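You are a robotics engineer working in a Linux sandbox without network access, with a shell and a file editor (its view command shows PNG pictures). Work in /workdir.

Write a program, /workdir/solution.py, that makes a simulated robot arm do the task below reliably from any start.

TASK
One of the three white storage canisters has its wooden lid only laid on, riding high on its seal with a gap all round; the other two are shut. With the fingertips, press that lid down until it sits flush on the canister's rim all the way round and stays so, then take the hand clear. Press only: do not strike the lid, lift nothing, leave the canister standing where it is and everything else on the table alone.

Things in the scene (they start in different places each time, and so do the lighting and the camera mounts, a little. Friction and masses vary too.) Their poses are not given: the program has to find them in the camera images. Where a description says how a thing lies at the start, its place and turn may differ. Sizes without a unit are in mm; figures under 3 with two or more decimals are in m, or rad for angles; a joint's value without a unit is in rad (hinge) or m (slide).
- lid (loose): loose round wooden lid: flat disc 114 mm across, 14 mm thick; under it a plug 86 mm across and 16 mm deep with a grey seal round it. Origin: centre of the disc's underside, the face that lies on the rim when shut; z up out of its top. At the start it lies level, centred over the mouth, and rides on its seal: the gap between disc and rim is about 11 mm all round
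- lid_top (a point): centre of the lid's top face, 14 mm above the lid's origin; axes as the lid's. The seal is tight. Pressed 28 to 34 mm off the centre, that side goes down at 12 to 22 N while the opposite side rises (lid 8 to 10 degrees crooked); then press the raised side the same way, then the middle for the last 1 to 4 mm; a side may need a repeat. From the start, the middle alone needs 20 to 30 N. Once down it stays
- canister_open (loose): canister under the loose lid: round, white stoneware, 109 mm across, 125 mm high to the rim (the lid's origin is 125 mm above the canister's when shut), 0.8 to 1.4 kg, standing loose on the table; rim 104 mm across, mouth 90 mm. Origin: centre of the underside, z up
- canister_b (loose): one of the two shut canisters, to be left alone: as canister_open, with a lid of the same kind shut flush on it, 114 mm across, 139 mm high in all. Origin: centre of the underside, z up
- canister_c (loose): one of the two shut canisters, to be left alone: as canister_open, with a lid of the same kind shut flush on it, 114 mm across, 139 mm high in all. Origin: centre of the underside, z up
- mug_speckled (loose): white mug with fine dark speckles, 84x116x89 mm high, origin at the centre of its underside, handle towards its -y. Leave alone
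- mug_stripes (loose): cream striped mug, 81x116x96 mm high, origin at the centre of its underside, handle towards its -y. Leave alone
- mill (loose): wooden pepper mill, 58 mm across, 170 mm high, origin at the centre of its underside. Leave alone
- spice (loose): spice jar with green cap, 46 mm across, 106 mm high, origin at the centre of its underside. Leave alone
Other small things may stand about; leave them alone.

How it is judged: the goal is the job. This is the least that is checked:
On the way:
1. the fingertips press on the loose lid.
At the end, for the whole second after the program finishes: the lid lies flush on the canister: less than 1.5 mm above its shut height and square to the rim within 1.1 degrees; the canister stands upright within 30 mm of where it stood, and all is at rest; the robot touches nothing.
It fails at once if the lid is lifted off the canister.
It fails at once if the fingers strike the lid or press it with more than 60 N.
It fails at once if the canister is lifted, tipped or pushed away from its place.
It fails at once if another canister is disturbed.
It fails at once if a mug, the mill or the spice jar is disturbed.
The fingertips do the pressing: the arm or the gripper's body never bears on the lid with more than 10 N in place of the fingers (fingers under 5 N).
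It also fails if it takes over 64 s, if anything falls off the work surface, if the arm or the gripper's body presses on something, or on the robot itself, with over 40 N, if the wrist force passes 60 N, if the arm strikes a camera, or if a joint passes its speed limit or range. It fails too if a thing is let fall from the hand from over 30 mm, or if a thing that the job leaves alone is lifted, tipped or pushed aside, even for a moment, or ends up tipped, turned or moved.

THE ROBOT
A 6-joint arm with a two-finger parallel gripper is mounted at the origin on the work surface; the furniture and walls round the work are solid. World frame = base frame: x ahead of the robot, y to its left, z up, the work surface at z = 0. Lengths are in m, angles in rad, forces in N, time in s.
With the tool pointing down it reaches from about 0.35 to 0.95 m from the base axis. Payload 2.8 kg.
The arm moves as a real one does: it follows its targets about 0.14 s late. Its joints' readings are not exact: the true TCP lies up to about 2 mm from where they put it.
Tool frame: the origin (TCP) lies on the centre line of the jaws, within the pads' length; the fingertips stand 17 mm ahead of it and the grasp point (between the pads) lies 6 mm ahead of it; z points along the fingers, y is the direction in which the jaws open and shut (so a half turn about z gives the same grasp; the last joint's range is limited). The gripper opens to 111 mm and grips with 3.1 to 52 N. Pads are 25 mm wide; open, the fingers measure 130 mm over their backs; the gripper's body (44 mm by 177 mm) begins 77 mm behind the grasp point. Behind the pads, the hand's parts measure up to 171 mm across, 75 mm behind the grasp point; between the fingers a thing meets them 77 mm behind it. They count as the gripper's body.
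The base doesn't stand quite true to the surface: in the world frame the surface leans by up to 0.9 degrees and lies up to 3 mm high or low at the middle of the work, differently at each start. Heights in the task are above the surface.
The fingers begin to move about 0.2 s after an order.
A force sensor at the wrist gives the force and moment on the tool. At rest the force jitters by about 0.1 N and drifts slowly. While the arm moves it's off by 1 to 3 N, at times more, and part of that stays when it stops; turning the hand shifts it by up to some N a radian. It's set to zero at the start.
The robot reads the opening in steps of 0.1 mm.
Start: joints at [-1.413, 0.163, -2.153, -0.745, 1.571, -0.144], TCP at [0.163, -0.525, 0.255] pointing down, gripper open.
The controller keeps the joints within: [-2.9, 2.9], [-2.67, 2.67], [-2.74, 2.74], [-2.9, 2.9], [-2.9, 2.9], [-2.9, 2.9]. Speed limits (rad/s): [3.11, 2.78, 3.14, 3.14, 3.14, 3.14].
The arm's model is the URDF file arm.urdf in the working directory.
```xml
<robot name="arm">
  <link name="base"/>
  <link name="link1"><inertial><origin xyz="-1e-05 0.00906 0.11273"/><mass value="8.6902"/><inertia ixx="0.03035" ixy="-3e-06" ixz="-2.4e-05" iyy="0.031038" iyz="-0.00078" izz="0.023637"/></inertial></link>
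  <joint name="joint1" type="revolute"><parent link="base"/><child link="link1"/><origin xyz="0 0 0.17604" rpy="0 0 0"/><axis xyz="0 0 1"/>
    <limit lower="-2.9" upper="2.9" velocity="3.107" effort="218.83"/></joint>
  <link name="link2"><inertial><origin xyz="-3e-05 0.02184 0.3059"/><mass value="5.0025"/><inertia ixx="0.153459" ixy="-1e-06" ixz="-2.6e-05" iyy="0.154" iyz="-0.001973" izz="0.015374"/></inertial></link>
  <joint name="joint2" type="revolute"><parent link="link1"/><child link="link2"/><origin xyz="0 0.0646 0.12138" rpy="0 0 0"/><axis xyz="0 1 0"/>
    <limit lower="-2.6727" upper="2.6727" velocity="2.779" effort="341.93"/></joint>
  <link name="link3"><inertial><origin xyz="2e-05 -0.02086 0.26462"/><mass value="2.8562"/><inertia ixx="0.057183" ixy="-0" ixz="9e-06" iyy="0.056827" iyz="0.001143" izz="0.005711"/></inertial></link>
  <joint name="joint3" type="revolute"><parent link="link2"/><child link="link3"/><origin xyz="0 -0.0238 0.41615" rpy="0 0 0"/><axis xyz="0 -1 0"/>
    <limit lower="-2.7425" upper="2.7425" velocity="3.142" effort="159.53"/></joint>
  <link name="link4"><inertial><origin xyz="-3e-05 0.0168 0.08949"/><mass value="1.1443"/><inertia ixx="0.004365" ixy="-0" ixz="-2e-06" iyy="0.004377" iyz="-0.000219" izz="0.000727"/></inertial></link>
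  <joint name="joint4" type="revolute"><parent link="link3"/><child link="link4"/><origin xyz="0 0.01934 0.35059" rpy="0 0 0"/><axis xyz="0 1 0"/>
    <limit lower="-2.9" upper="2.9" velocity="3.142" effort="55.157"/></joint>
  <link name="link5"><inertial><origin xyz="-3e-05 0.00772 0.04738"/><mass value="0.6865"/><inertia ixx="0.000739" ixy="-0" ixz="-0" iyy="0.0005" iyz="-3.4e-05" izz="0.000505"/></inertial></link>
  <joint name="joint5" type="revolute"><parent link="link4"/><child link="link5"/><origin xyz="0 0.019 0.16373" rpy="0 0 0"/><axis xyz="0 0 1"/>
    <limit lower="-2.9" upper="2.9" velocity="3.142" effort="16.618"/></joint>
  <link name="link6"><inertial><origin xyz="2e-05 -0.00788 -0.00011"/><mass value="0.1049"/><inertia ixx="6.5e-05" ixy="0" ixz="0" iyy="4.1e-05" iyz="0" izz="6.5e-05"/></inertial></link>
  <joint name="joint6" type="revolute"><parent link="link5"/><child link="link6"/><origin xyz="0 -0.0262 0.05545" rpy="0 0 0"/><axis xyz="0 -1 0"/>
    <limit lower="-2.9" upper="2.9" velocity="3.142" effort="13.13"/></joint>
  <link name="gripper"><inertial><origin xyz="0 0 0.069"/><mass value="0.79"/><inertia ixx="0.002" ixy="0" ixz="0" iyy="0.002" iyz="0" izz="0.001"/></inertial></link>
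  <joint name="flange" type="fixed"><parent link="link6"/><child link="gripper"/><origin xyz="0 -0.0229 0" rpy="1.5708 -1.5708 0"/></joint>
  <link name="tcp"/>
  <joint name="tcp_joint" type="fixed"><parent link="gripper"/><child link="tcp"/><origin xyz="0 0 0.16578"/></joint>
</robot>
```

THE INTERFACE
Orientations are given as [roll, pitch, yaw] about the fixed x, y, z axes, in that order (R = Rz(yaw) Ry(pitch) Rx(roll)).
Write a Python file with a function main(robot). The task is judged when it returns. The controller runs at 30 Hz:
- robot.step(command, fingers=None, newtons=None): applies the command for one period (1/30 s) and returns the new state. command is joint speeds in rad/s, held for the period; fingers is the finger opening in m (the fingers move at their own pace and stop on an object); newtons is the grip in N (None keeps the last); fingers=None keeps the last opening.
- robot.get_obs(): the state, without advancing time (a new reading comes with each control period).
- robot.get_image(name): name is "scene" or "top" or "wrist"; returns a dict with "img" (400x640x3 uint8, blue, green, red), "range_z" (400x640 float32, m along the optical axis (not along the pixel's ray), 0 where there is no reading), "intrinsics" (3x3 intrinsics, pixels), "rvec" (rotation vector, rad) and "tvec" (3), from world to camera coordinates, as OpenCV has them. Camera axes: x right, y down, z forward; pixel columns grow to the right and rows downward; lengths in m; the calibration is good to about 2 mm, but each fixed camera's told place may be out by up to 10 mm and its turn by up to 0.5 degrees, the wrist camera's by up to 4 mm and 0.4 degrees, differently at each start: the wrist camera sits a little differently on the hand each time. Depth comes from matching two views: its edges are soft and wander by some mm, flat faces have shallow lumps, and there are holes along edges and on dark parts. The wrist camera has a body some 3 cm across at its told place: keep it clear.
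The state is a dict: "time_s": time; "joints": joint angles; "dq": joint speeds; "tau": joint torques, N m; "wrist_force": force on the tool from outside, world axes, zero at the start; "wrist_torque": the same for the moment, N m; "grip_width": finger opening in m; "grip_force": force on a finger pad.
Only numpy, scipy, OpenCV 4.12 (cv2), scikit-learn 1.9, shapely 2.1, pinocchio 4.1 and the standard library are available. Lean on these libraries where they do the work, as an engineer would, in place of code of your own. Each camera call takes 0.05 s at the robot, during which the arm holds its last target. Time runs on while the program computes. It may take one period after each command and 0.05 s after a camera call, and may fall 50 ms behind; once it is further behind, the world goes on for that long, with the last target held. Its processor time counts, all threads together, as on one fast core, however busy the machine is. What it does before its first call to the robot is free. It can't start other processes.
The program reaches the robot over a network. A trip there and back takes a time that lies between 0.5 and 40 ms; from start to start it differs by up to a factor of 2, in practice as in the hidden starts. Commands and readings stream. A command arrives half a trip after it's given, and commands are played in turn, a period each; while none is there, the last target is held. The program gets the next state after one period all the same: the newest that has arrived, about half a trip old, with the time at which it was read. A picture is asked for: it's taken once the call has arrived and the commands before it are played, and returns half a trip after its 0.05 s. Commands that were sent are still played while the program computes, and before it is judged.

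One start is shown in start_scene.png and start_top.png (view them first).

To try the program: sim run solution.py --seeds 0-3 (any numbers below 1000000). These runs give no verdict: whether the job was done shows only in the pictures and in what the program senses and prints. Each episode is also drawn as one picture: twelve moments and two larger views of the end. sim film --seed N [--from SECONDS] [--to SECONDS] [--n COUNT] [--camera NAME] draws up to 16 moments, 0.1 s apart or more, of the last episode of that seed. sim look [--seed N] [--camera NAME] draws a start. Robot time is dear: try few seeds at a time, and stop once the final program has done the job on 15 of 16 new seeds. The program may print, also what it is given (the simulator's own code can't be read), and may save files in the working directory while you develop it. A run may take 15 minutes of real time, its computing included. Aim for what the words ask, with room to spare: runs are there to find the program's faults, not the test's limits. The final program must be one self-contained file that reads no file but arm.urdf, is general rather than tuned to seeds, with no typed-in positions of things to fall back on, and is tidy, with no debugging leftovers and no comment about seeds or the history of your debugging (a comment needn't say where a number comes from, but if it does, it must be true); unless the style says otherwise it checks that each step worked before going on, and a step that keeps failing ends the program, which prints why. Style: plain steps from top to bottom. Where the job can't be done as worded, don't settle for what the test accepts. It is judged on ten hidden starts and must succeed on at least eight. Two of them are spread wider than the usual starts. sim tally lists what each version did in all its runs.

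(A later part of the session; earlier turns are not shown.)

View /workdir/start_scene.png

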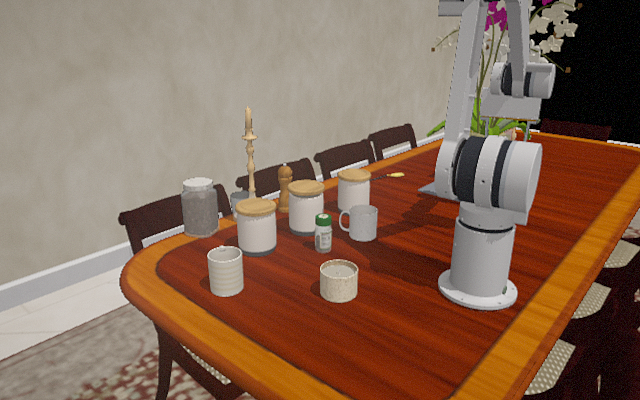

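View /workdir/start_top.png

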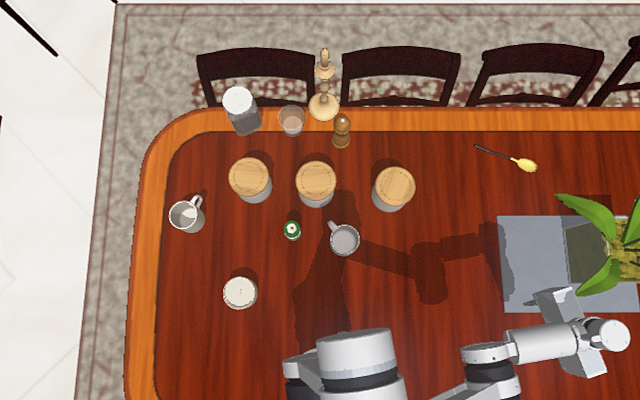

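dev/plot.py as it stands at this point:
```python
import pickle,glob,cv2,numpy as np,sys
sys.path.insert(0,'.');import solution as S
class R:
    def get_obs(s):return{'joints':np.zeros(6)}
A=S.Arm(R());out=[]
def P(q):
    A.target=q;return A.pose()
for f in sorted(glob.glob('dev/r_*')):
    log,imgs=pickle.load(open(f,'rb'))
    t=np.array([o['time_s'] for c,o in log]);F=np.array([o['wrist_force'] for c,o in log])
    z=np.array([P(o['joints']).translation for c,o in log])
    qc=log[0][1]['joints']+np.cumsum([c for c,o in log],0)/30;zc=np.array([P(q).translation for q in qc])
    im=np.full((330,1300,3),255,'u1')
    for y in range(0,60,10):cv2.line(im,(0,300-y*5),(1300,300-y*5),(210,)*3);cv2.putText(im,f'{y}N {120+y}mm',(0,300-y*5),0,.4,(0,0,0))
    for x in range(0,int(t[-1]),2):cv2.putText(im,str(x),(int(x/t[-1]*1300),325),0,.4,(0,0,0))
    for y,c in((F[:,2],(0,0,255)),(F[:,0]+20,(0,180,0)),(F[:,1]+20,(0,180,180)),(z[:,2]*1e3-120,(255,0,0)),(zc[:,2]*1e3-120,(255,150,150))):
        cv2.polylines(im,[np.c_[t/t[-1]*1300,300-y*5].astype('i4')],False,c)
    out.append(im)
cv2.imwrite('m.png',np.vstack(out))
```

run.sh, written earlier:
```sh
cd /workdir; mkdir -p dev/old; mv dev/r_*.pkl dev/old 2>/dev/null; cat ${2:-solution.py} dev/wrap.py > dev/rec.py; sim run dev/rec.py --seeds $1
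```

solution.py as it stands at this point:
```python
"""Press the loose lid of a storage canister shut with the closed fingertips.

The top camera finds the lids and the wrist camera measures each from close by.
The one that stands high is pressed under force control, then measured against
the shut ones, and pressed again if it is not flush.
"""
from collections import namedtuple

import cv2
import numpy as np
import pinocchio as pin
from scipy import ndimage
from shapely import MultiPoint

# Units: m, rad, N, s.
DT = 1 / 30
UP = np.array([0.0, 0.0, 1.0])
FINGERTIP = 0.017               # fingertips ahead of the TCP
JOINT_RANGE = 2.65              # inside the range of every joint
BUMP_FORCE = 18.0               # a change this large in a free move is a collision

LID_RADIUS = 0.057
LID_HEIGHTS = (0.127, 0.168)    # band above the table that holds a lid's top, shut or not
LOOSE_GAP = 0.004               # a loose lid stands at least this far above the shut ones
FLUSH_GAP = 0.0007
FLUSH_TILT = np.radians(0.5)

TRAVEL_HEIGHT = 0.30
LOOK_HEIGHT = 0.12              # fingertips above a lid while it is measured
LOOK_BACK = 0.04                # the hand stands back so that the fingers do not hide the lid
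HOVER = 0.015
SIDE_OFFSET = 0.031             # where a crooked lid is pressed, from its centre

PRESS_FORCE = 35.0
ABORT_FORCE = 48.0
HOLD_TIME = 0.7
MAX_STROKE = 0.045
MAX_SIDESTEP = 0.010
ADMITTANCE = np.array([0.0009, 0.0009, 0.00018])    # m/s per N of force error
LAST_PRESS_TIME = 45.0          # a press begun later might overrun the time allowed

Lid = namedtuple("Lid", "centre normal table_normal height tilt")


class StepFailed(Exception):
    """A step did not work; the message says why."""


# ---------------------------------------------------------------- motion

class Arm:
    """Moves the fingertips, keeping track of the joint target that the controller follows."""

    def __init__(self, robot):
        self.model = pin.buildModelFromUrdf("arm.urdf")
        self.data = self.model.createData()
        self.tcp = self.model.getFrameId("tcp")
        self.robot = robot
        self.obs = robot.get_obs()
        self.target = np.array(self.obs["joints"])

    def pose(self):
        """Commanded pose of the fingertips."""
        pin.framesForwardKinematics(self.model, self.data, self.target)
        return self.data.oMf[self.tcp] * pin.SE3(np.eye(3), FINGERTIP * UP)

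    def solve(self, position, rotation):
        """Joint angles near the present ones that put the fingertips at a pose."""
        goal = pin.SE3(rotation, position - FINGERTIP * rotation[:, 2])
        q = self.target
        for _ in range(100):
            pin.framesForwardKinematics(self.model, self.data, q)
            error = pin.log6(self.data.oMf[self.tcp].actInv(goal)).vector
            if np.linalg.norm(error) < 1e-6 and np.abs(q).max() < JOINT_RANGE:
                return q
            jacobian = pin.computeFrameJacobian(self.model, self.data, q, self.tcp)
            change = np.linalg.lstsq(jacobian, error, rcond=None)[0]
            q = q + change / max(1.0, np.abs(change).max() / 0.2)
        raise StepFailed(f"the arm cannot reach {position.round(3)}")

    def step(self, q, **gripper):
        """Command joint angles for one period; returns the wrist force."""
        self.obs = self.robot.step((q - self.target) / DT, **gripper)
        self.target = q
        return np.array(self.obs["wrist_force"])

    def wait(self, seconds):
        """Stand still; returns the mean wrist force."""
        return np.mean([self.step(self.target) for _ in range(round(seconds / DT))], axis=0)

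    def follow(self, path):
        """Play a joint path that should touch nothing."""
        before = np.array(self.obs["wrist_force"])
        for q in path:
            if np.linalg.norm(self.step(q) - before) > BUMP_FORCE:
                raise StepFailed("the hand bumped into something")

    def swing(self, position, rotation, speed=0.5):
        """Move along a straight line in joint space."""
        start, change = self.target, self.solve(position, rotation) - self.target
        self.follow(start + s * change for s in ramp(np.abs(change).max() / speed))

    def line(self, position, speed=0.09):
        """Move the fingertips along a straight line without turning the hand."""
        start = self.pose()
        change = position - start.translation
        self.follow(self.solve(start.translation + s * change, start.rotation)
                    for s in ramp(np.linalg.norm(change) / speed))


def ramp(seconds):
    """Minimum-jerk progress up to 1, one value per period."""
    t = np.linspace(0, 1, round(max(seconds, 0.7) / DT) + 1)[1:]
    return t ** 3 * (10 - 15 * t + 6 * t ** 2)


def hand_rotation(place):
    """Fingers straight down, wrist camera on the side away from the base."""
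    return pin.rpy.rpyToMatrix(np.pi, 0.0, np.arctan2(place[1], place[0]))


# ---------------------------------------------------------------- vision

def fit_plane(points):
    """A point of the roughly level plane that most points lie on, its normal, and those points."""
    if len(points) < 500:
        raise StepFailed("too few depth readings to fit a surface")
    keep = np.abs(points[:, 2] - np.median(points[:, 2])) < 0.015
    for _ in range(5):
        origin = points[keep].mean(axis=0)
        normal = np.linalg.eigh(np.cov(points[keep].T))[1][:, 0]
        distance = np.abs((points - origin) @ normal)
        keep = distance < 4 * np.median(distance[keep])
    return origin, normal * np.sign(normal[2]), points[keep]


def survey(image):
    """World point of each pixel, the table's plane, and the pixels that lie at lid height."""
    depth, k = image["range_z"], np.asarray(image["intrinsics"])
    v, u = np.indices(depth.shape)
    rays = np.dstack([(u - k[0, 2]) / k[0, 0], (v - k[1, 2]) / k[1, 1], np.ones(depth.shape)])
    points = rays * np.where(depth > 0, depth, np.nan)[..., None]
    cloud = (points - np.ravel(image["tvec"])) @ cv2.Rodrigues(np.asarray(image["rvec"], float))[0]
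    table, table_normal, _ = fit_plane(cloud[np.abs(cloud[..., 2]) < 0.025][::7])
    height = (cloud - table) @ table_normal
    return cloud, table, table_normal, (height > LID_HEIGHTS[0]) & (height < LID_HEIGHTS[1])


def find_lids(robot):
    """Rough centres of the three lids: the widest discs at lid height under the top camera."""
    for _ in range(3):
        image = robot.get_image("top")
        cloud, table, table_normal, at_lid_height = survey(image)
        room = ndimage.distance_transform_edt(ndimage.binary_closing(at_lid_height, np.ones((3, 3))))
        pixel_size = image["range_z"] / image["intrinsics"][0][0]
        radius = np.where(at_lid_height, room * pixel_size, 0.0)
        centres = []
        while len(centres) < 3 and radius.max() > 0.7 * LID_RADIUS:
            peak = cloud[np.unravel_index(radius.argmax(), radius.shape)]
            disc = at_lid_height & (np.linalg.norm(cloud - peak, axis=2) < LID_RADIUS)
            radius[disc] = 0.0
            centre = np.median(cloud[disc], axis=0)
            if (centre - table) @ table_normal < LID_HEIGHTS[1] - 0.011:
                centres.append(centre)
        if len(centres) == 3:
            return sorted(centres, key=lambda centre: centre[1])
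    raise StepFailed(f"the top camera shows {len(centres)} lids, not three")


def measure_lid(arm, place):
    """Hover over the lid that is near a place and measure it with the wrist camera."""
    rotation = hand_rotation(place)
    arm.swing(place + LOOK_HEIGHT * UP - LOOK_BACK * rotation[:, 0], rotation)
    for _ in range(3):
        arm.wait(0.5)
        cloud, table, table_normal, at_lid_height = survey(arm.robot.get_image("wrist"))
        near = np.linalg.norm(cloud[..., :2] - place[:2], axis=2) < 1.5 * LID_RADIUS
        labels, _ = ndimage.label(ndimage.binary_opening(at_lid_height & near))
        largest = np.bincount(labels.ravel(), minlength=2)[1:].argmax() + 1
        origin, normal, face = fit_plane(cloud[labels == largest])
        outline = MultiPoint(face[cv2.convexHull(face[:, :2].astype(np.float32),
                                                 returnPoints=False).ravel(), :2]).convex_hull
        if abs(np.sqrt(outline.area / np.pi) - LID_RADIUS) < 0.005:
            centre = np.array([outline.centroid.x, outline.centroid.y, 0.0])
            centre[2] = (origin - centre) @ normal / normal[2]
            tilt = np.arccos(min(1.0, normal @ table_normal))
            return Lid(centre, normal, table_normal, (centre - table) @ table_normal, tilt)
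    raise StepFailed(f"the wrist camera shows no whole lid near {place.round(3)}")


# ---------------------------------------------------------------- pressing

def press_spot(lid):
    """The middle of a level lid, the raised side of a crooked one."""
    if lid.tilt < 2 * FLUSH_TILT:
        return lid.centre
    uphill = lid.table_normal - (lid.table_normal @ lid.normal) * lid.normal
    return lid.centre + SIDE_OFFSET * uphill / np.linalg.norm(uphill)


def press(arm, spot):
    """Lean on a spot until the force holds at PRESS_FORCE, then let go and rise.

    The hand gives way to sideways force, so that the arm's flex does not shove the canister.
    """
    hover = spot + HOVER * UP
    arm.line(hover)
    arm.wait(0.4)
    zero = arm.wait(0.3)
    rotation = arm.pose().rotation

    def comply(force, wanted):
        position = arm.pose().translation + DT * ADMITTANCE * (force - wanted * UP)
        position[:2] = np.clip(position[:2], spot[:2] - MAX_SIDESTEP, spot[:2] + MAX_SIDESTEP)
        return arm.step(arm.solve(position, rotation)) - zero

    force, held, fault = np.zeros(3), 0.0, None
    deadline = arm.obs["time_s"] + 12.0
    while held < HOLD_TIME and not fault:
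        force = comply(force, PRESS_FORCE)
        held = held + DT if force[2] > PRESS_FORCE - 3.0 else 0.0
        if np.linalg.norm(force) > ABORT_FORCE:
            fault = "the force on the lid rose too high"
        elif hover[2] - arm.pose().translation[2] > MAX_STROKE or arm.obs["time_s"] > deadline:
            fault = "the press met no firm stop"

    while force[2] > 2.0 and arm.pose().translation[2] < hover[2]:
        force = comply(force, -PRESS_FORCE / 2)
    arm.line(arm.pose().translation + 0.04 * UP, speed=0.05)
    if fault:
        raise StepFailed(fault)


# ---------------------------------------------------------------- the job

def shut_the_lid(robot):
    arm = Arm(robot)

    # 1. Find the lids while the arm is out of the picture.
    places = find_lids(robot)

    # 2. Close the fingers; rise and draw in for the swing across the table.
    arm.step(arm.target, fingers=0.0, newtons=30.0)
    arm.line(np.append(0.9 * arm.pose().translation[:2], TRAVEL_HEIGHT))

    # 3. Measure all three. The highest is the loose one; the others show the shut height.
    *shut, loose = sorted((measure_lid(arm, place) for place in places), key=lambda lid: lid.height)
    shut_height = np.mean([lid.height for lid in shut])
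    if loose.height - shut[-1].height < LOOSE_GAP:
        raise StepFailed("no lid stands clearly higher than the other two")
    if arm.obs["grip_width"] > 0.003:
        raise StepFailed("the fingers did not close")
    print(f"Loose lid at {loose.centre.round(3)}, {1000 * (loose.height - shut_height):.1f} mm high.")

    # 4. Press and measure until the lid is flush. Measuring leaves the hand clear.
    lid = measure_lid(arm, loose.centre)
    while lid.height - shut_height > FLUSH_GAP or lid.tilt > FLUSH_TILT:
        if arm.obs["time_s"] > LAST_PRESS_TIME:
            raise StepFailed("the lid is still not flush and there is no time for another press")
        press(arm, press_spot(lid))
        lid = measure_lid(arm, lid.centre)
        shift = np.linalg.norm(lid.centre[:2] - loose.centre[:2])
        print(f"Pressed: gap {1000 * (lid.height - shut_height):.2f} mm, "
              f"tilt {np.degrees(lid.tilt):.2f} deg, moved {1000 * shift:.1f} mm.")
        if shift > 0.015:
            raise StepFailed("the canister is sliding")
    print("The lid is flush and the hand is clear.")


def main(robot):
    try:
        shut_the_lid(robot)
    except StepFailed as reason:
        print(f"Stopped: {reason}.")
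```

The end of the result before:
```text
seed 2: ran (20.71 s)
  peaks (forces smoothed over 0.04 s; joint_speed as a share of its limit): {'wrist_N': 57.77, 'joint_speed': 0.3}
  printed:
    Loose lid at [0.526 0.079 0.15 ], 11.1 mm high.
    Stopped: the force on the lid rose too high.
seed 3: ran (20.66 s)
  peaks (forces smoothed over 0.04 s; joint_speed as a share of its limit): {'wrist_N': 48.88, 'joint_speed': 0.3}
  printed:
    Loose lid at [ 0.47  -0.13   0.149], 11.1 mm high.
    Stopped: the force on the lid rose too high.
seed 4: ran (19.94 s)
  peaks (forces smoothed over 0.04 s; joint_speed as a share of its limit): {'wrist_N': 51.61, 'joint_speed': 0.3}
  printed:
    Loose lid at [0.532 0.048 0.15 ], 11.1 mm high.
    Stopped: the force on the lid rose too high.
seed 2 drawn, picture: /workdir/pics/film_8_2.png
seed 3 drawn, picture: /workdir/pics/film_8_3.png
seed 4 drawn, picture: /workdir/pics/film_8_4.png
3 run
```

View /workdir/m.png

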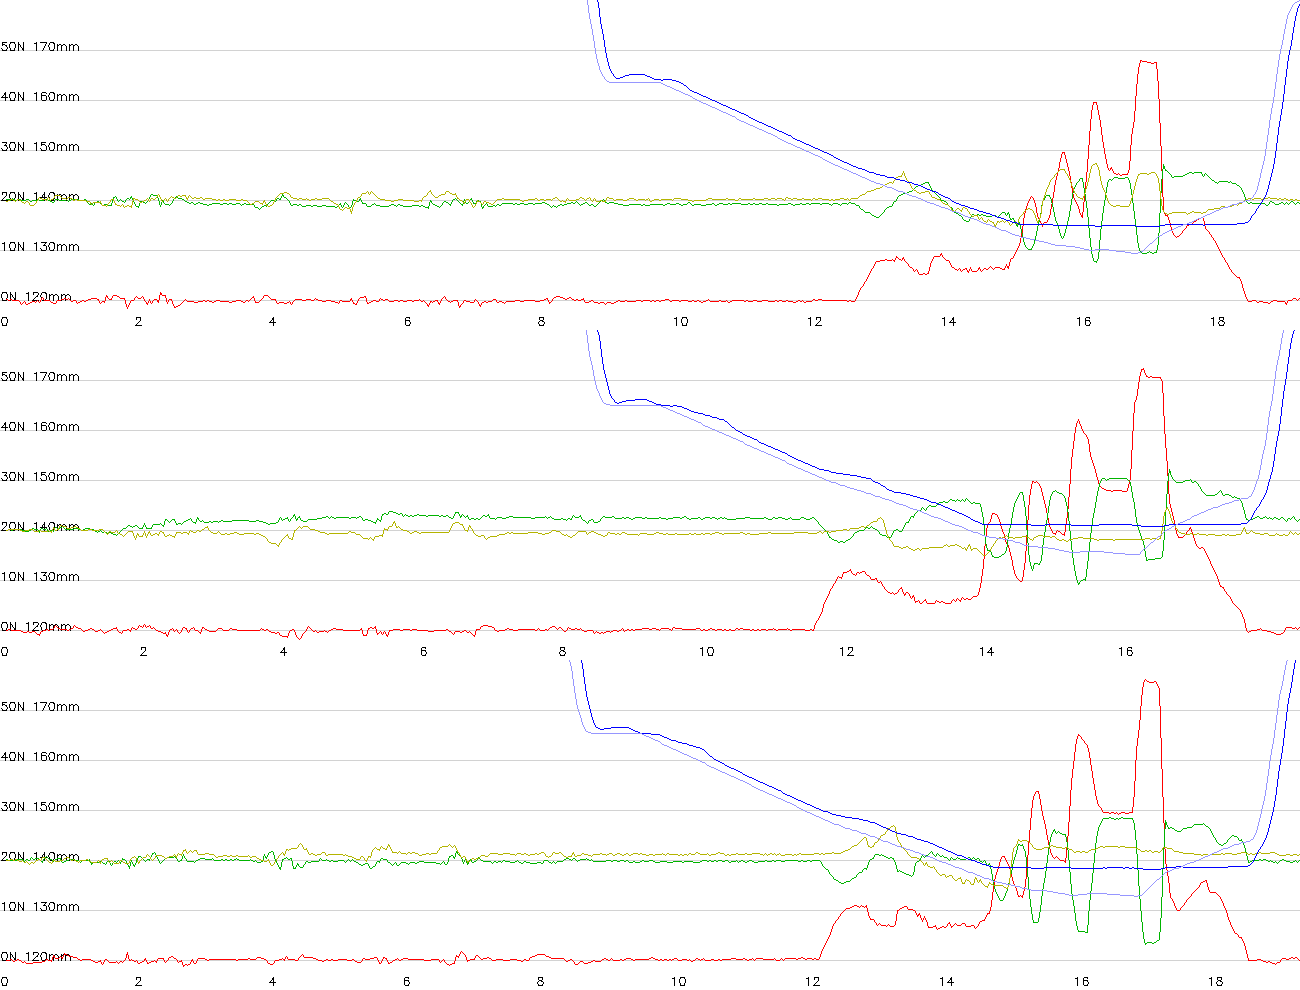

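```bash
cd /workdir; cat > dev/d.py <<'E'
import pickle,glob,cv2,numpy as np,sys,pinocchio as pin
np.set_printoptions(precision=1,suppress=True,linewidth=170)
sys.path.insert(0,'.');import solution as S
class R:
    def get_obs(s):return{'joints':np.zeros(6)}
A=S.Arm(R())
def show(f,t0,t1,st):
    log,imgs=pickle.load(open(f,'rb'))
    qc=log[0][1]['joints']+np.cumsum([c for c,o in log],0)/30
    for i in range(0,len(log),st):
        c,o=log[i]
        if t0<o['time_s']<t1:
            g=pin.computeGeneralizedGravity(A.model,A.data,o['joints'])
            print(round(o['time_s'],2),'F',o['wrist_force'],'v',c[1:4]*1e3,'err',(qc[i-4]-o['joints'])[1:4]*1e3,'tau',(o['tau']-g)[1:4])
    for n,k,im in imgs:
        if n=='wrist' and 'old' in f:
            c,t,n_,m=S.survey(im);L,_=S.ndimage.label(m);p=c[L==L[130,300]];print(np.mean(p,0)*1e3, np.array(cv2.minEnclosingCircle(p[:,:2].astype('f4'))[0])*1e3)
show(sorted(glob.glob('dev/r_*'))[2],14.3,18,2)
for f in sorted(glob.glob('dev/old/r_*')):print();show(f,8.5,16.6,8)
E
python3 dev/d.py
```

```text
14.35 F [ 0.  -4.6  7.3] v [ 14.7  -3.8 -18.5] err [ 1.4 -1.8  2.1] tau [ 26.6 -13.3  -2.5]
14.42 F [ 0.3 -4.   6.7] v [ 14.2  -4.1 -18.4] err [ 1.3 -1.9  2.2] tau [ 26.7 -13.4  -2.5]
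14.48 F [ 0.2 -4.9  6.8] v [ 14.9  -3.5 -18.4] err [ 1.3 -1.9  2.2] tau [ 26.7 -13.5  -2.5]
14.55 F [ 0.1 -3.6  6.3] v [ 14.7  -3.7 -18.4] err [ 1.3 -1.9  2.2] tau [ 26.6 -13.4  -2.5]
14.62 F [-0.2 -3.8  7.8] v [ 14.6  -3.9 -18.5] err [ 1.3 -1.9  2.2] tau [ 26.8 -13.6  -2.4]
14.68 F [-0.1 -5.1  7.9] v [ 13.2  -5.6 -18.8] err [ 1.4 -1.9  2.3] tau [ 27.1 -13.5  -2.4]
14.75 F [-0.6 -4.6  9.3] v [ 11.6  -7.2 -18.8] err [ 1.5 -1.9  2.4] tau [ 27.4 -13.6  -2.3]
14.82 F [-4.6 -5.1 14.5] v [  9.3  -9.7 -19. ] err [ 1.6 -2.   2.8] tau [ 28.4 -13.7  -1.9]
14.88 F [-7.3 -5.2 18.4] v [  1.4 -19.2 -20.6] err [ 1.9 -2.1  3.2] tau [ 30.3 -13.8  -1.6]
14.95 F [-8.1 -5.2 20.7] v [ -2.9 -24.  -21.1] err [ 2.2 -2.   3.6] tau [ 31.1 -14.2  -1.3]
15.02 F [-6.  -5.6 19.6] v [ -2.7 -22.6 -19.9] err [ 2.2 -2.4  4. ] tau [ 31.1 -14.8  -1. ]
15.08 F [-2.4 -0.7 17.1] v [  3.1 -13.6 -16.7] err [ 2.1 -3.1  4.4] tau [ 30.8 -15.7  -0.7]
15.15 F [ 1.6  2.9 14.1] v [ 10.6  -1.9 -12.6] err [ 1.8 -3.7  4.7] tau [ 31.  -16.5  -0.5]
15.22 F [ 3.   3.7 12.8] v [16.9  7.2 -9.6] err [ 1.9 -4.   4.9] tau [ 33.2 -16.8  -0.4]
15.28 F [ 1.6  3.8 14.9] v [16.9  7.1 -9.8] err [ 2.4 -3.9  5. ] tau [ 34.1 -16.6  -0.4]
15.35 F [-6.9  3.6 25. ] v [  6.3  -5.7 -12. ] err [ 2.7 -3.5  5.6] tau [ 34.  -16.2   0.1]
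15.42 F [-12.6   2.5  32.8] v [ -8.8 -24.7 -15.9] err [ 3.2 -3.   6.2] tau [ 35.6 -16.    0.4]
15.48 F [-12.3   2.   33.7] v [-14.4 -31.2 -16.8] err [ 3.5 -2.8  6.5] tau [ 35.6 -16.6   0.6]
15.55 F [-6.4  2.4 29.1] v [-10.  -24.4 -14.5] err [ 3.1 -3.5  6.8] tau [ 32.7 -17.8   0.9]
15.62 F [ 0.2  2.6 24.5] v [ 1.1 -7.6 -8.8] err [ 2.2 -4.7  7.4] tau [ 29.1 -19.4   1.4]
15.68 F [ 5.1  2.8 21.1] v [11.4  7.9 -3.5] err [ 1.4 -5.8  7.9] tau [ 27.9 -20.5   1.8]
15.75 F [ 5.3  2.6 20.7] v [16.4 15.7 -0.8] err [ 1.3 -6.   8.1] tau [ 29.8 -20.6   1.9]
15.82 F [ 5.4  2.5 20. ] v [15.7 14.2 -1.5] err [ 1.9 -5.6  8.1] tau [ 34.  -19.9   1.6]
15.88 F [ 5.2  2.4 19.5] v [15.1 12.7 -2.5] err [ 2.9 -4.7  8.1] tau [ 38.9 -18.2   1.5]
15.95 F [-1.1  2.2 29. ] v [10.8  7.9 -3. ] err [ 3.5 -3.7  8.6] tau [ 37.9 -16.3   2.1]
16.02 F [-9.9  1.5 40.8] v [ -7. -14.  -7.] err [ 3.9 -2.8  9.4] tau [ 39.8 -14.7   2.6]
16.08 F [-14.3   1.7  45. ] v [-20.3 -31.  -10.7] err [ 4.5 -2.1  9.7] tau [ 40.9 -14.8   2.6]
16.15 F [-14.3   1.6  43.9] v [-22.3 -34.3 -11.9] err [ 4.4 -2.6  9.4] tau [ 37.2 -17.3   2.3]
16.22 F [-14.4   1.6  42.8] v [-22.  -35.1 -13.1] err [ 3.2 -4.4  8.9] tau [ 30.7 -20.6   2. ]
16.28 F [-3.7  2.1 37.1] v [-13.8 -20.9  -7.1] err [ 1.7 -5.8  9.9] tau [ 23.8 -21.8   3.2]
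16.35 F [ 4.3  2.4 32.3] v [1.4 2.3 0.9] err [ 0.2 -7.1 10.9] tau [ 18.  -24.2   3.9]
16.42 F [ 7.7  2.6 30.3] v [10.7 16.9  6.2] err [-1.  -8.3 11.4] tau [ 16.1 -25.4   4.3]
16.48 F [ 8.2  2.7 29.4] v [14.1 22.1  8.1] err [-1.1 -8.4 11.7] tau [ 17.8 -25.2   4.3]
16.55 F [ 8.5  2.6 29.4] v [14.2 22.3  8.1] err [-0.5 -7.4 12. ] tau [ 21.5 -23.    4.5]
16.62 F [ 8.   2.7 29.2] v [14.1 22.2  8.1] err [ 0.4 -6.  12.6] tau [ 25.9 -20.2   4.8]
16.68 F [ 8.2  2.6 29.2] v [14. 22.  8.] err [ 1.3 -4.5 13.1] tau [ 30.5 -17.    5.2]
16.75 F [ 8.3  2.7 29.4] v [14.3 22.5  8.2] err [ 2.3 -3.  13.6] tau [ 35.  -13.7   5.6]
16.82 F [ 8.3  2.5 29.4] v [14.1 22.1  8. ] err [ 3.2 -1.6 14.2] tau [ 39.6 -10.4   6. ]
16.88 F [ 8.3  2.5 29.4] v [14.1 22.3  8.2] err [ 4.1 -0.1 14.7] tau [44.2 -7.1  6.4]
16.95 F [ 2.8  2.4 42.2] v [10.2 19.5  9.2] err [ 4.7  1.3 15.4] tau [43.6 -5.   6.8]
17.02 F [-11.3   1.7  52. ] v [-13.9 -14.5  -0.6] err [ 5.2  2.3 15.8] tau [45.5 -2.8  7.3]
17.08 F [-16.8   1.8  56. ] v [-57.6 -30.1  27.6] err [ 5.8  3.4 16.4] tau [45.  -1.8  7.7]
17.15 F [-16.5   1.8  55.6] v [-59.2 -32.4  26.8] err [ 5.3  3.3 16.6] tau [32.2 -3.6  8.6]
17.22 F [-16.4   1.6  55.7] v [-59.6 -32.8  26.7] err [ 1.7  1.6 18.6] tau [14.4 -7.4  9.7]
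17.28 F [-15.8   1.5  54. ] v [-59.4 -32.   27.4] err [-2.2 -0.6 20.3] tau [ -2.6 -11.8  11. ]
17.35 F [ 0.8  2.5 29.9] v [-44.  -17.9  26. ] err [-5.3 -2.8 20.9] tau [-10.7 -16.6  10.7]
17.42 F [ 6.3  2.3 16.3] v [-9.2 25.9 35.1] err [-7.5 -4.8 19.5] tau [-15.3 -20.4   9.3]
17.48 F [ 6.4  2.1 12.1] v [-7.1 21.5 28.6] err [-8.8 -6.1 17.1] tau [-13.8 -18.6   8. ]
17.55 F [ 5.7  1.8 10. ] v [-6.9 20.1 27. ] err [-8.2 -4.3 16.6] tau [-13.3 -16.5   7.6]
17.62 F [ 5.9  1.4 10.5] v [-6.6 19.3 25.9] err [-7.8 -2.9 16.3] tau [-14.6 -14.    7.6]
17.68 F [ 6.2  1.4 11.4] v [-6.5 20.5 27. ] err [-7.8 -1.5 16.8] tau [-15.4 -11.2   8. ]
17.75 F [ 6.5  1.3 12.6] v [-6.8 21.3 28.2] err [-7.7 -0.3 17.2] tau [-15.1  -8.2   8.4]
17.82 F [ 7.1  1.1 13.8] v [-7.2 21.8 29. ] err [-7.6  1.1 17.6] tau [-14.4  -5.2   8.6]
17.88 F [ 7.1  1.2 14.7] v [-7.1 22.9 30.1] err [-7.5  2.4 18. ] tau [-13.8  -1.9   8.9]
17.95 F [ 7.2  1.1 15.8] v [-7.6 23.2 30.8] err [-7.3  3.8 18.4] tau [-13.1   1.5   9.2]

8.59 F [-4.8 -3.6  0. ] v [  9.5  -3.1 -12.6] err [ 0.6 -1.2  0.2] tau [ 23.3 -10.9  -4.2]
8.86 F [-4.8 -3.7 -0.1] v [  9.5  -3.  -12.6] err [ 0.6 -0.8  0.2] tau [ 23.3 -10.9  -4.2]
9.12 F [-4.8 -3.6  0.3] v [  9.5  -3.  -12.5] err [ 0.6 -0.7  0.2] tau [ 23.3 -10.9  -4.2]
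9.39 F [-5.  -3.5  0.2] v [  9.6  -3.  -12.5] err [ 0.6 -0.7  0.2] tau [ 23.3 -10.9  -4.1]
9.66 F [-4.7 -3.9  0.1] v [  9.6  -2.9 -12.5] err [ 0.6 -0.7  0.2] tau [ 23.3 -10.9  -4.1]
9.93 F [-4.5 -3.7  0. ] v [  9.6  -2.9 -12.5] err [ 0.6 -0.7  0.2] tau [ 23.3 -10.9  -4.2]
10.19 F [-5.8 -3.7  2.7] v [  9.7  -2.9 -12.5] err [ 0.7 -0.8  0.5] tau [ 24.3 -11.2  -3.9]
10.46 F [-8.7 -5.1  8. ] v [  9.7  -2.8 -12.5] err [ 1.1 -1.   0.9] tau [ 26.8 -11.8  -3.3]
10.72 F [-11.4  -5.3  11.6] v [  9.7  -2.8 -12.5] err [ 1.5 -1.1  1.3] tau [ 28.6 -12.   -3.1]
10.99 F [-9.4 -0.9  8.5] v [  9.7  -2.8 -12.5] err [ 1.4 -1.2  1.4] tau [ 27.6 -12.5  -3. ]
11.26 F [-7.4  0.2  7.1] v [  9.8  -2.7 -12.5] err [ 1.3 -1.6  1.8] tau [ 27.2 -13.   -2.8]
11.53 F [-7.3  0.4  7.9] v [  9.8  -2.7 -12.5] err [ 1.1 -1.7  1.9] tau [ 26.7 -13.3  -2.7]
11.79 F [-7.8 -0.2  9.7] v [  9.8  -2.7 -12.5] err [ 1.6 -1.9  2.4] tau [ 28.8 -13.6  -2.4]
12.06 F [-4.3 -1.7  5.5] v [  9.8  -2.6 -12.5] err [ 1.3 -1.8  2.1] tau [ 26.9 -13.5  -2.6]
12.32 F [-2.2 -5.   5.1] v [  9.9  -2.6 -12.4] err [ 0.9 -1.7  1.8] tau [ 26.6 -14.   -2.3]
12.59 F [-2.7 -7.   6. ] v [  9.9  -2.6 -12.4] err [ 1.  -1.6  1.8] tau [ 26.9 -13.8  -2.4]
12.86 F [-2.3 -6.8  5.7] v [  9.9  -2.5 -12.4] err [ 1.  -1.6  1.7] tau [ 26.8 -13.6  -2.6]
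13.12 F [-2.7 -8.3  7.4] v [  9.9  -2.5 -12.4] err [ 1.1 -1.6  1.8] tau [ 27.1 -13.9  -2.3]
13.39 F [-10.3  -8.7  17.9] v [  9.8  -2.4 -12.3] err [ 1.9 -1.6  2.5] tau [ 32.1 -13.9  -1.8]
13.66 F [-13.3  -7.1  24.1] v [ 6.3 -1.5 -7.9] err [ 2.6 -2.2  3.7] tau [ 34.7 -15.1  -0.9]
13.93 F [-14.4  -7.2  28. ] v [ 4.4 -1.1 -5.5] err [ 3.  -2.6  4.8] tau [ 36.6 -16.   -0.3]
14.19 F [-16.5  -8.   31.7] v [ 2.7 -0.7 -3.4] err [ 3.3 -2.9  5.4] tau [ 38.1 -16.6   0.1]
14.46 F [-16.9  -8.4  33.4] v [ 1.9 -0.5 -2.4] err [ 3.5 -3.1  5.8] tau [ 38.9 -17.    0.4]
14.72 F [-17.   -8.1  34.1] v [ 1.4 -0.3 -1.7] err [ 3.6 -3.2  6.1] tau [ 39.3 -17.3   0.6]
14.99 F [-17.2  -8.1  35. ] v [ 0.6 -0.1 -0.7] err [ 3.7 -3.3  6.2] tau [ 40.  -17.4   0.6]
15.26 F [-17.4  -8.1  35.2] v [ 0.4 -0.1 -0.4] err [ 3.7 -3.4  6.4] tau [ 40.2 -17.5   0.7]
15.53 F [-18.2  -8.3  35.8] v [ 0.2 -0.  -0.2] err [ 3.8 -3.4  6.3] tau [ 40.5 -17.6   0.7]
15.79 F [-18.   -8.3  36. ] v [0. 0. 0.] err [ 3.9 -3.4  6.3] tau [ 40.5 -17.6   0.7]
16.06 F [-15.8  -7.6  35.1] v [-43.1  10.5  53.6] err [ 3.4 -3.3  6.9] tau [ 33.  -16.9   1.6]
16.32 F [ 3.4 -2.9 16.3] v [-91.5  25.1 116.6] err [-7.6 -0.3 19.1] tau [-21.5  -8.8   9.9]
16.59 F [-4.9 -3.8 -0.3] v [-50.5  15.6  66.1] err [-10.1   6.6   9.2] tau [-28.3  11.5   4.2]
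[532.1 243.5 154.9] [527.1 242.9]
[532.1 243.4 154.9] [527.  242.7]
[532.6 243.2 155.2] [526.1 242.2]
[533.2 242.3 143.9] [528.7 241.3]
[533.  242.5 143.6] [529.5 241.9]

8.61 F [1.1 2.5 0.2] v [  7.8  -2.4 -10.3] err [ 0.6 -0.7  0.2] tau [ 23.9 -10.8  -4.2]
8.88 F [1.  2.4 0.2] v [  7.9  -2.4 -10.2] err [ 0.6 -0.7  0.2] tau [ 23.9 -10.8  -4.2]
9.14 F [1.2 2.6 0.2] v [  7.9  -2.4 -10.2] err [ 0.6 -0.7  0.2] tau [ 23.9 -10.8  -4.2]
9.41 F [-0.3  3.4  3.2] v [  7.9  -2.3 -10.2] err [ 0.8 -0.8  0.4] tau [ 25.5 -11.2  -3.9]
9.68 F [-3.   4.8  8.2] v [  7.9  -2.3 -10.2] err [ 1.2 -1.   0.9] tau [ 28.1 -12.   -3.4]
9.94 F [-5.5  5.9 11.6] v [  7.9  -2.3 -10.2] err [ 1.7 -1.2  1.3] tau [ 30.2 -12.2  -3.2]
10.21 F [-3.8  6.  10.8] v [  8.   -2.2 -10.2] err [ 1.7 -1.3  1.4] tau [ 29.7 -12.5  -3.1]
10.47 F [-2.   6.9  8.3] v [  8.   -2.2 -10.2] err [ 1.5 -1.2  1.2] tau [ 28.5 -12.   -3.3]
10.74 F [-2.6  7.1  9.4] v [  8.   -2.2 -10.2] err [ 1.4 -1.1  1.1] tau [ 28.7 -12.   -3.3]
11.01 F [-0.9  6.2  6.8] v [  8.   -2.1 -10.2] err [ 1.4 -1.1  1. ] tau [ 28.  -12.   -3.3]
11.28 F [1.  3.3 5.6] v [  8.   -2.1 -10.1] err [ 0.9 -1.3  1.2] tau [ 26.9 -12.8  -3. ]
11.54 F [1.8 1.9 5.6] v [  8.   -2.1 -10.1] err [ 1.  -1.5  1.5] tau [ 27.4 -13.5  -2.6]
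11.81 F [2.  0.9 5.7] v [  8.1  -2.1 -10.1] err [ 1.1 -1.7  1.9] tau [ 28.  -13.9  -2.4]
12.07 F [ 1.8 -1.2  6.1] v [  8.1  -2.  -10.1] err [ 1.1 -1.9  2.1] tau [ 28.1 -14.2  -2.3]
12.34 F [ 1.2 -3.   7.2] v [  8.1  -2.  -10.1] err [ 1.2 -2.   2.2] tau [ 28.6 -14.4  -2.2]
12.61 F [-5.1  0.3 16.2] v [  8.1  -2.  -10.1] err [ 1.9 -2.2  2.7] tau [ 32.9 -14.9  -1.8]
12.88 F [-7.7  4.  23. ] v [ 5.6 -1.3 -6.9] err [ 2.8 -2.5  3.5] tau [ 36.3 -15.6  -1.1]
13.14 F [-8.3  5.4 26.9] v [ 3.9 -0.9 -4.8] err [ 3.2 -2.9  4.4] tau [ 38.5 -16.4  -0.6]
13.41 F [-8.8  5.9 29.1] v [ 2.8 -0.7 -3.5] err [ 3.6 -3.2  5.1] tau [ 40.  -16.9  -0.2]
13.68 F [-9.1  6.3 31.2] v [ 2.1 -0.5 -2.6] err [ 3.8 -3.4  5.6] tau [ 41.1 -17.3   0.2]
13.94 F [-9.3  6.6 32.3] v [ 1.5 -0.3 -1.8] err [ 4.  -3.5  5.9] tau [ 41.9 -17.6   0.4]
14.21 F [-9.7  6.7 33.5] v [ 1.1 -0.2 -1.3] err [ 4.1 -3.6  6.2] tau [ 42.4 -17.8   0.6]
14.47 F [-9.8  6.9 34. ] v [ 0.9 -0.2 -1.1] err [ 4.2 -3.7  6.4] tau [ 42.9 -18.    0.7]
14.74 F [-10.    6.8  34.9] v [ 0.6 -0.1 -0.7] err [ 4.2 -3.8  6.5] tau [ 43.2 -18.1   0.7]
15.01 F [-9.9  6.8 35. ] v [ 0.4 -0.1 -0.4] err [ 4.3 -3.8  6.6] tau [ 43.4 -18.1   0.8]
15.28 F [-10.2   7.1  35.3] v [ 0.3 -0.1 -0.3] err [ 4.3 -3.8  6.7] tau [ 43.6 -18.2   0.9]
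15.54 F [-10.1   6.8  35.5] v [-2.8  0.7  3.5] err [ 4.4 -3.8  6.7] tau [ 43.7 -18.2   0.9]
15.81 F [-10.2   7.   35.7] v [-56.9  14.   70.9] err [ 2.  -3.3  9.6] tau [ 24.4 -16.4   3.6]
16.07 F [7.6 0.  9.9] v [-70.4  19.9  90.3] err [-9.6  0.6 19. ] tau [-20.7  -7.4   7.9]
16.34 F [1.1 2.4 0. ] v [-19.1   5.9  25.1] err [-7.8  5.9  7.8] tau [-22.4  10.6   4.2]
[ 642.3 -184.4  149.3] [ 638.7 -183. ]
[ 642.2 -184.5  149.3] [ 638.5 -183.1]
[ 642.6 -184.6  149.3] [ 637.7 -182.9]
[ 643.3 -185.4  138.2] [ 640.1 -184. ]
[ 643.1 -185.   138.2] [ 640.1 -184.4]
```

```bash
cd /workdir; python3 - <<'E'
s=open('solution.py').read()
a=s.index('def press(arm, spot)');b=s.index('# ---------------------------------------------------------------- the job')
s=s[:a]+'''def press(arm, spot):
    """Lean on a spot until the force holds near PRESS_FORCE, then lift off.

    The stroke never reverses: joint friction would make the force hunt. Under load the
    arm flexes outwards, so the target is drawn in to keep that from shoving the canister.
    """
    hover = spot + HOVER * UP
    arm.line(hover)
    arm.wait(0.4)
    zero = arm.wait(0.3)
    rotation = arm.pose().rotation
    outward = rotation[:, 0]

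    force, peak, stroke, held, fault = np.zeros(3), 0.0, 0.0, 0.0, None
    deadline = arm.obs["time_s"] + PRESS_TIMEOUT
    while held < HOLD_TIME and not fault:
        stroke += DT * ADMITTANCE * np.clip(PRESS_FORCE - force[2], 0.0, PRESS_FORCE)
        peak = np.clip(force[2], peak, peak + DT * MAX_LOAD_RATE)
        force = arm.step(arm.solve(hover - stroke * UP - FLEX * peak * outward, rotation)) - zero
        if force[2] > PRESS_FORCE - 3.0:
            held += DT
        if np.linalg.norm(force) > ABORT_FORCE:
            fault = "the force on the lid rose too high"
        elif stroke > MAX_STROKE or arm.obs["time_s"] > deadline:
            fault = "the press met no firm stop"

    pressed = arm.target
    for s in ramp(1.2):
        arm.step(pressed + s * LIFT_OFF)
    if fault:
        raise StepFailed(fault)
    if arm.wait(0.2)[2] - zero[2] > 5.0:
        raise StepFailed("the fingers did not come free of the lid")


'''+s[b:]
a=s.index('MAX_SIDESTEP =');b=s.index('LAST_PRESS_TIME =')
s=s[:a]+'''PRESS_TIMEOUT = 12.0
ADMITTANCE = 0.00018            # m/s of descent per N of force still wanted
FLEX = 0.00009                  # m that the fingertips flex outwards per N pressed
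MAX_LOAD_RATE = 30.0            # N/s that the flex allowance keeps up with
LIFT_OFF = np.array([0, -0.04, 0.04, 0, 0, 0])  # shoulder and elbow up, wrist still
'''+s[b:]
s=s.replace("ABORT_FORCE = 48.0","ABORT_FORCE = 45.0")
open('solution.py','w').write(s)
E
sh dev/run.sh 2-4; python3 dev/plot.py
```

View /workdir/m.png

```text
seed 2: ran (21.05 s, 0.05 s of it while the program computed)
  peaks (forces smoothed over 0.04 s; joint_speed as a share of its limit): {'wrist_N': 36.0, 'joint_speed': 0.3}
  printed:
    Loose lid at [0.526 0.079 0.15 ], 11.1 mm high.
    Pressed: gap -0.10 mm, tilt 0.07 deg, moved 1.3 mm.
    The lid is flush and the hand is clear.
seed 3: ran (21.52 s)
  peaks (forces smoothed over 0.04 s; joint_speed as a share of its limit): {'wrist_N': 35.66, 'joint_speed': 0.3}
  printed:
    Loose lid at [ 0.47  -0.13   0.149], 11.1 mm high.
    Pressed: gap -0.09 mm, tilt 0.09 deg, moved 0.8 mm.
    The lid is flush and the hand is clear.
seed 4: ran (20.71 s)
  peaks (forces smoothed over 0.04 s; joint_speed as a share of its limit): {'wrist_N': 39.61, 'joint_speed': 0.3}
  printed:
    Loose lid at [0.532 0.048 0.15 ], 11.1 mm high.
    Pressed: gap -0.10 mm, tilt 0.01 deg, moved 0.3 mm.
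    The lid is flush and the hand is clear.
seed 2 drawn, picture: /workdir/pics/film_11_2.png
seed 3 drawn, picture: /workdir/pics/film_11_3.png
seed 4 drawn, picture: /workdir/pics/film_11_4.png
3 run
```

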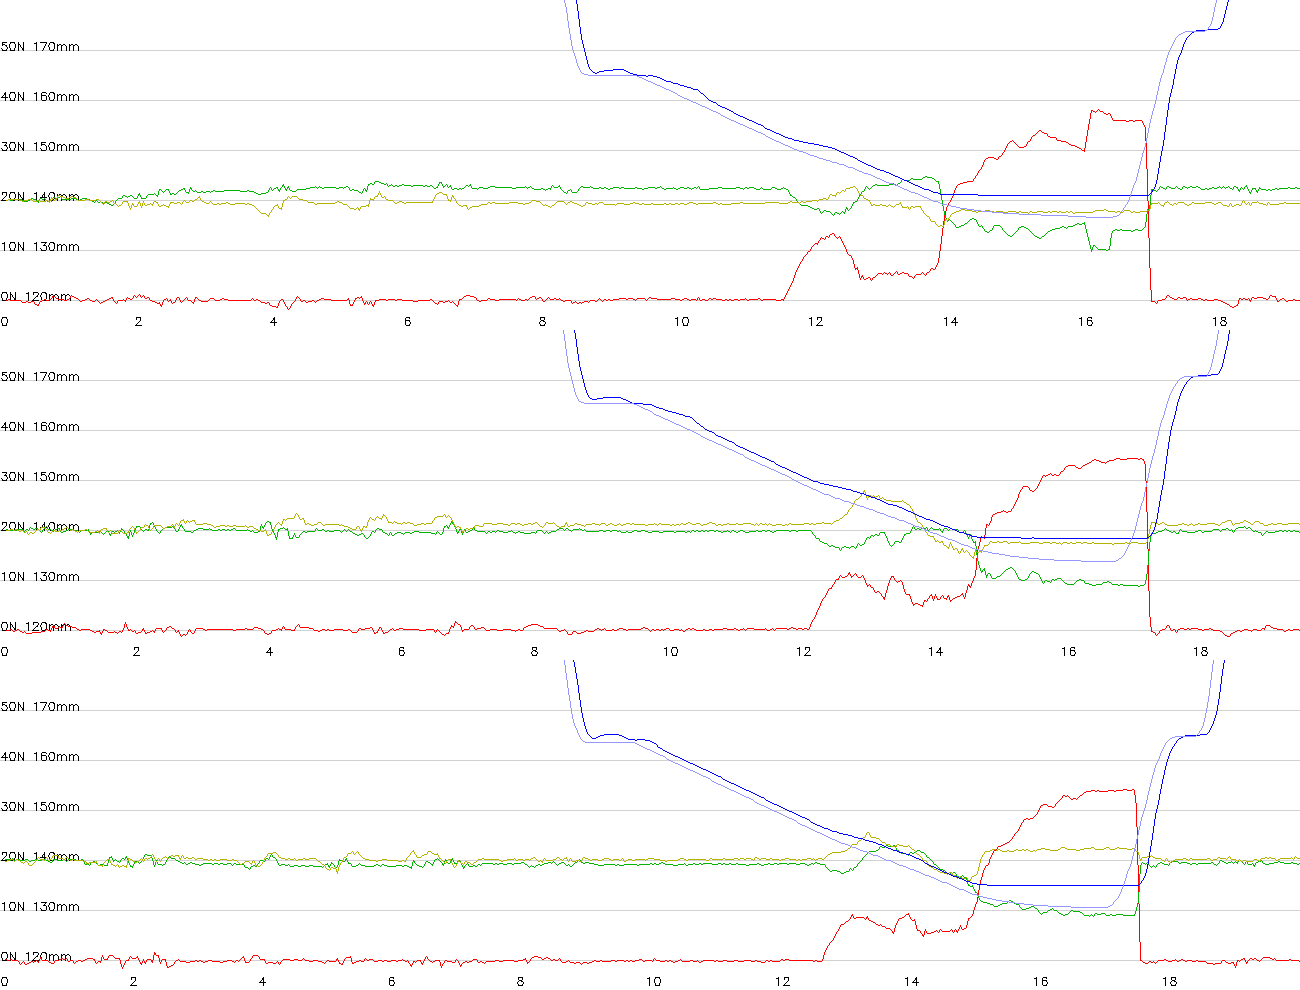

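```bash
cd /workdir; python3 - <<'E'
s=open('solution.py').read()
s=s.replace("PRESS_FORCE = 35.0\n","FIRST_FORCE = 28.0\nREPEAT_FORCE = 35.0\n")
s=s.replace("def press(arm, spot):","def press(arm, spot, wanted):").replace("holds near PRESS_FORCE","holds near the wanted one").replace("PRESS_FORCE","wanted")
s=s.replace("ADMITTANCE = 0.00018 ","ADMITTANCE = 0.0002  ")
s=s.replace("    lid = measure_lid(arm, loose.centre)\n","    lid = measure_lid(arm, loose.centre)\n    force = FIRST_FORCE\n").replace("        press(arm, press_spot(lid))\n","        press(arm, press_spot(lid), force)\n        force = REPEAT_FORCE\n")
open('solution.py','w').write(s)
s=s.replace("press(arm, press_spot(lid), force)","press(arm, press_spot(lid)+(force==FIRST_FORCE)*np.array([.02,.027,0]), 20. if force==FIRST_FORCE else force)")
open('dev/crook.py','w').write(s)
E
sh dev/run.sh 5-6 dev/crook.py; python3 dev/plot.py
```

View /workdir/m.png

```text
seed 5: ran (33.32 s)
  peaks (forces smoothed over 0.04 s; joint_speed as a share of its limit): {'wrist_N': 36.44, 'joint_speed': 0.32}
  printed:
    Loose lid at [0.577 0.216 0.151], 11.2 mm high.
    Pressed: gap 6.59 mm, tilt 8.36 deg, moved 2.1 mm.
    Pressed: gap -0.06 mm, tilt 0.00 deg, moved 2.1 mm.
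    The lid is flush and the hand is clear.
seed 6: ran (35.51 s, 0.05 s of it while the program computed)
  peaks (forces smoothed over 0.04 s; joint_speed as a share of its limit): {'wrist_N': 37.89, 'joint_speed': 0.34}
  printed:
    Loose lid at [0.533 0.277 0.155], 10.9 mm high.
    Pressed: gap 5.83 mm, tilt 7.51 deg, moved 2.0 mm.
    Pressed: gap -0.08 mm, tilt 0.05 deg, moved 1.5 mm.
    The lid is flush and the hand is clear.
seed 5 drawn, picture: /workdir/pics/film_13_5.png
seed 6 drawn, picture: /workdir/pics/film_13_6.png
2 run
```

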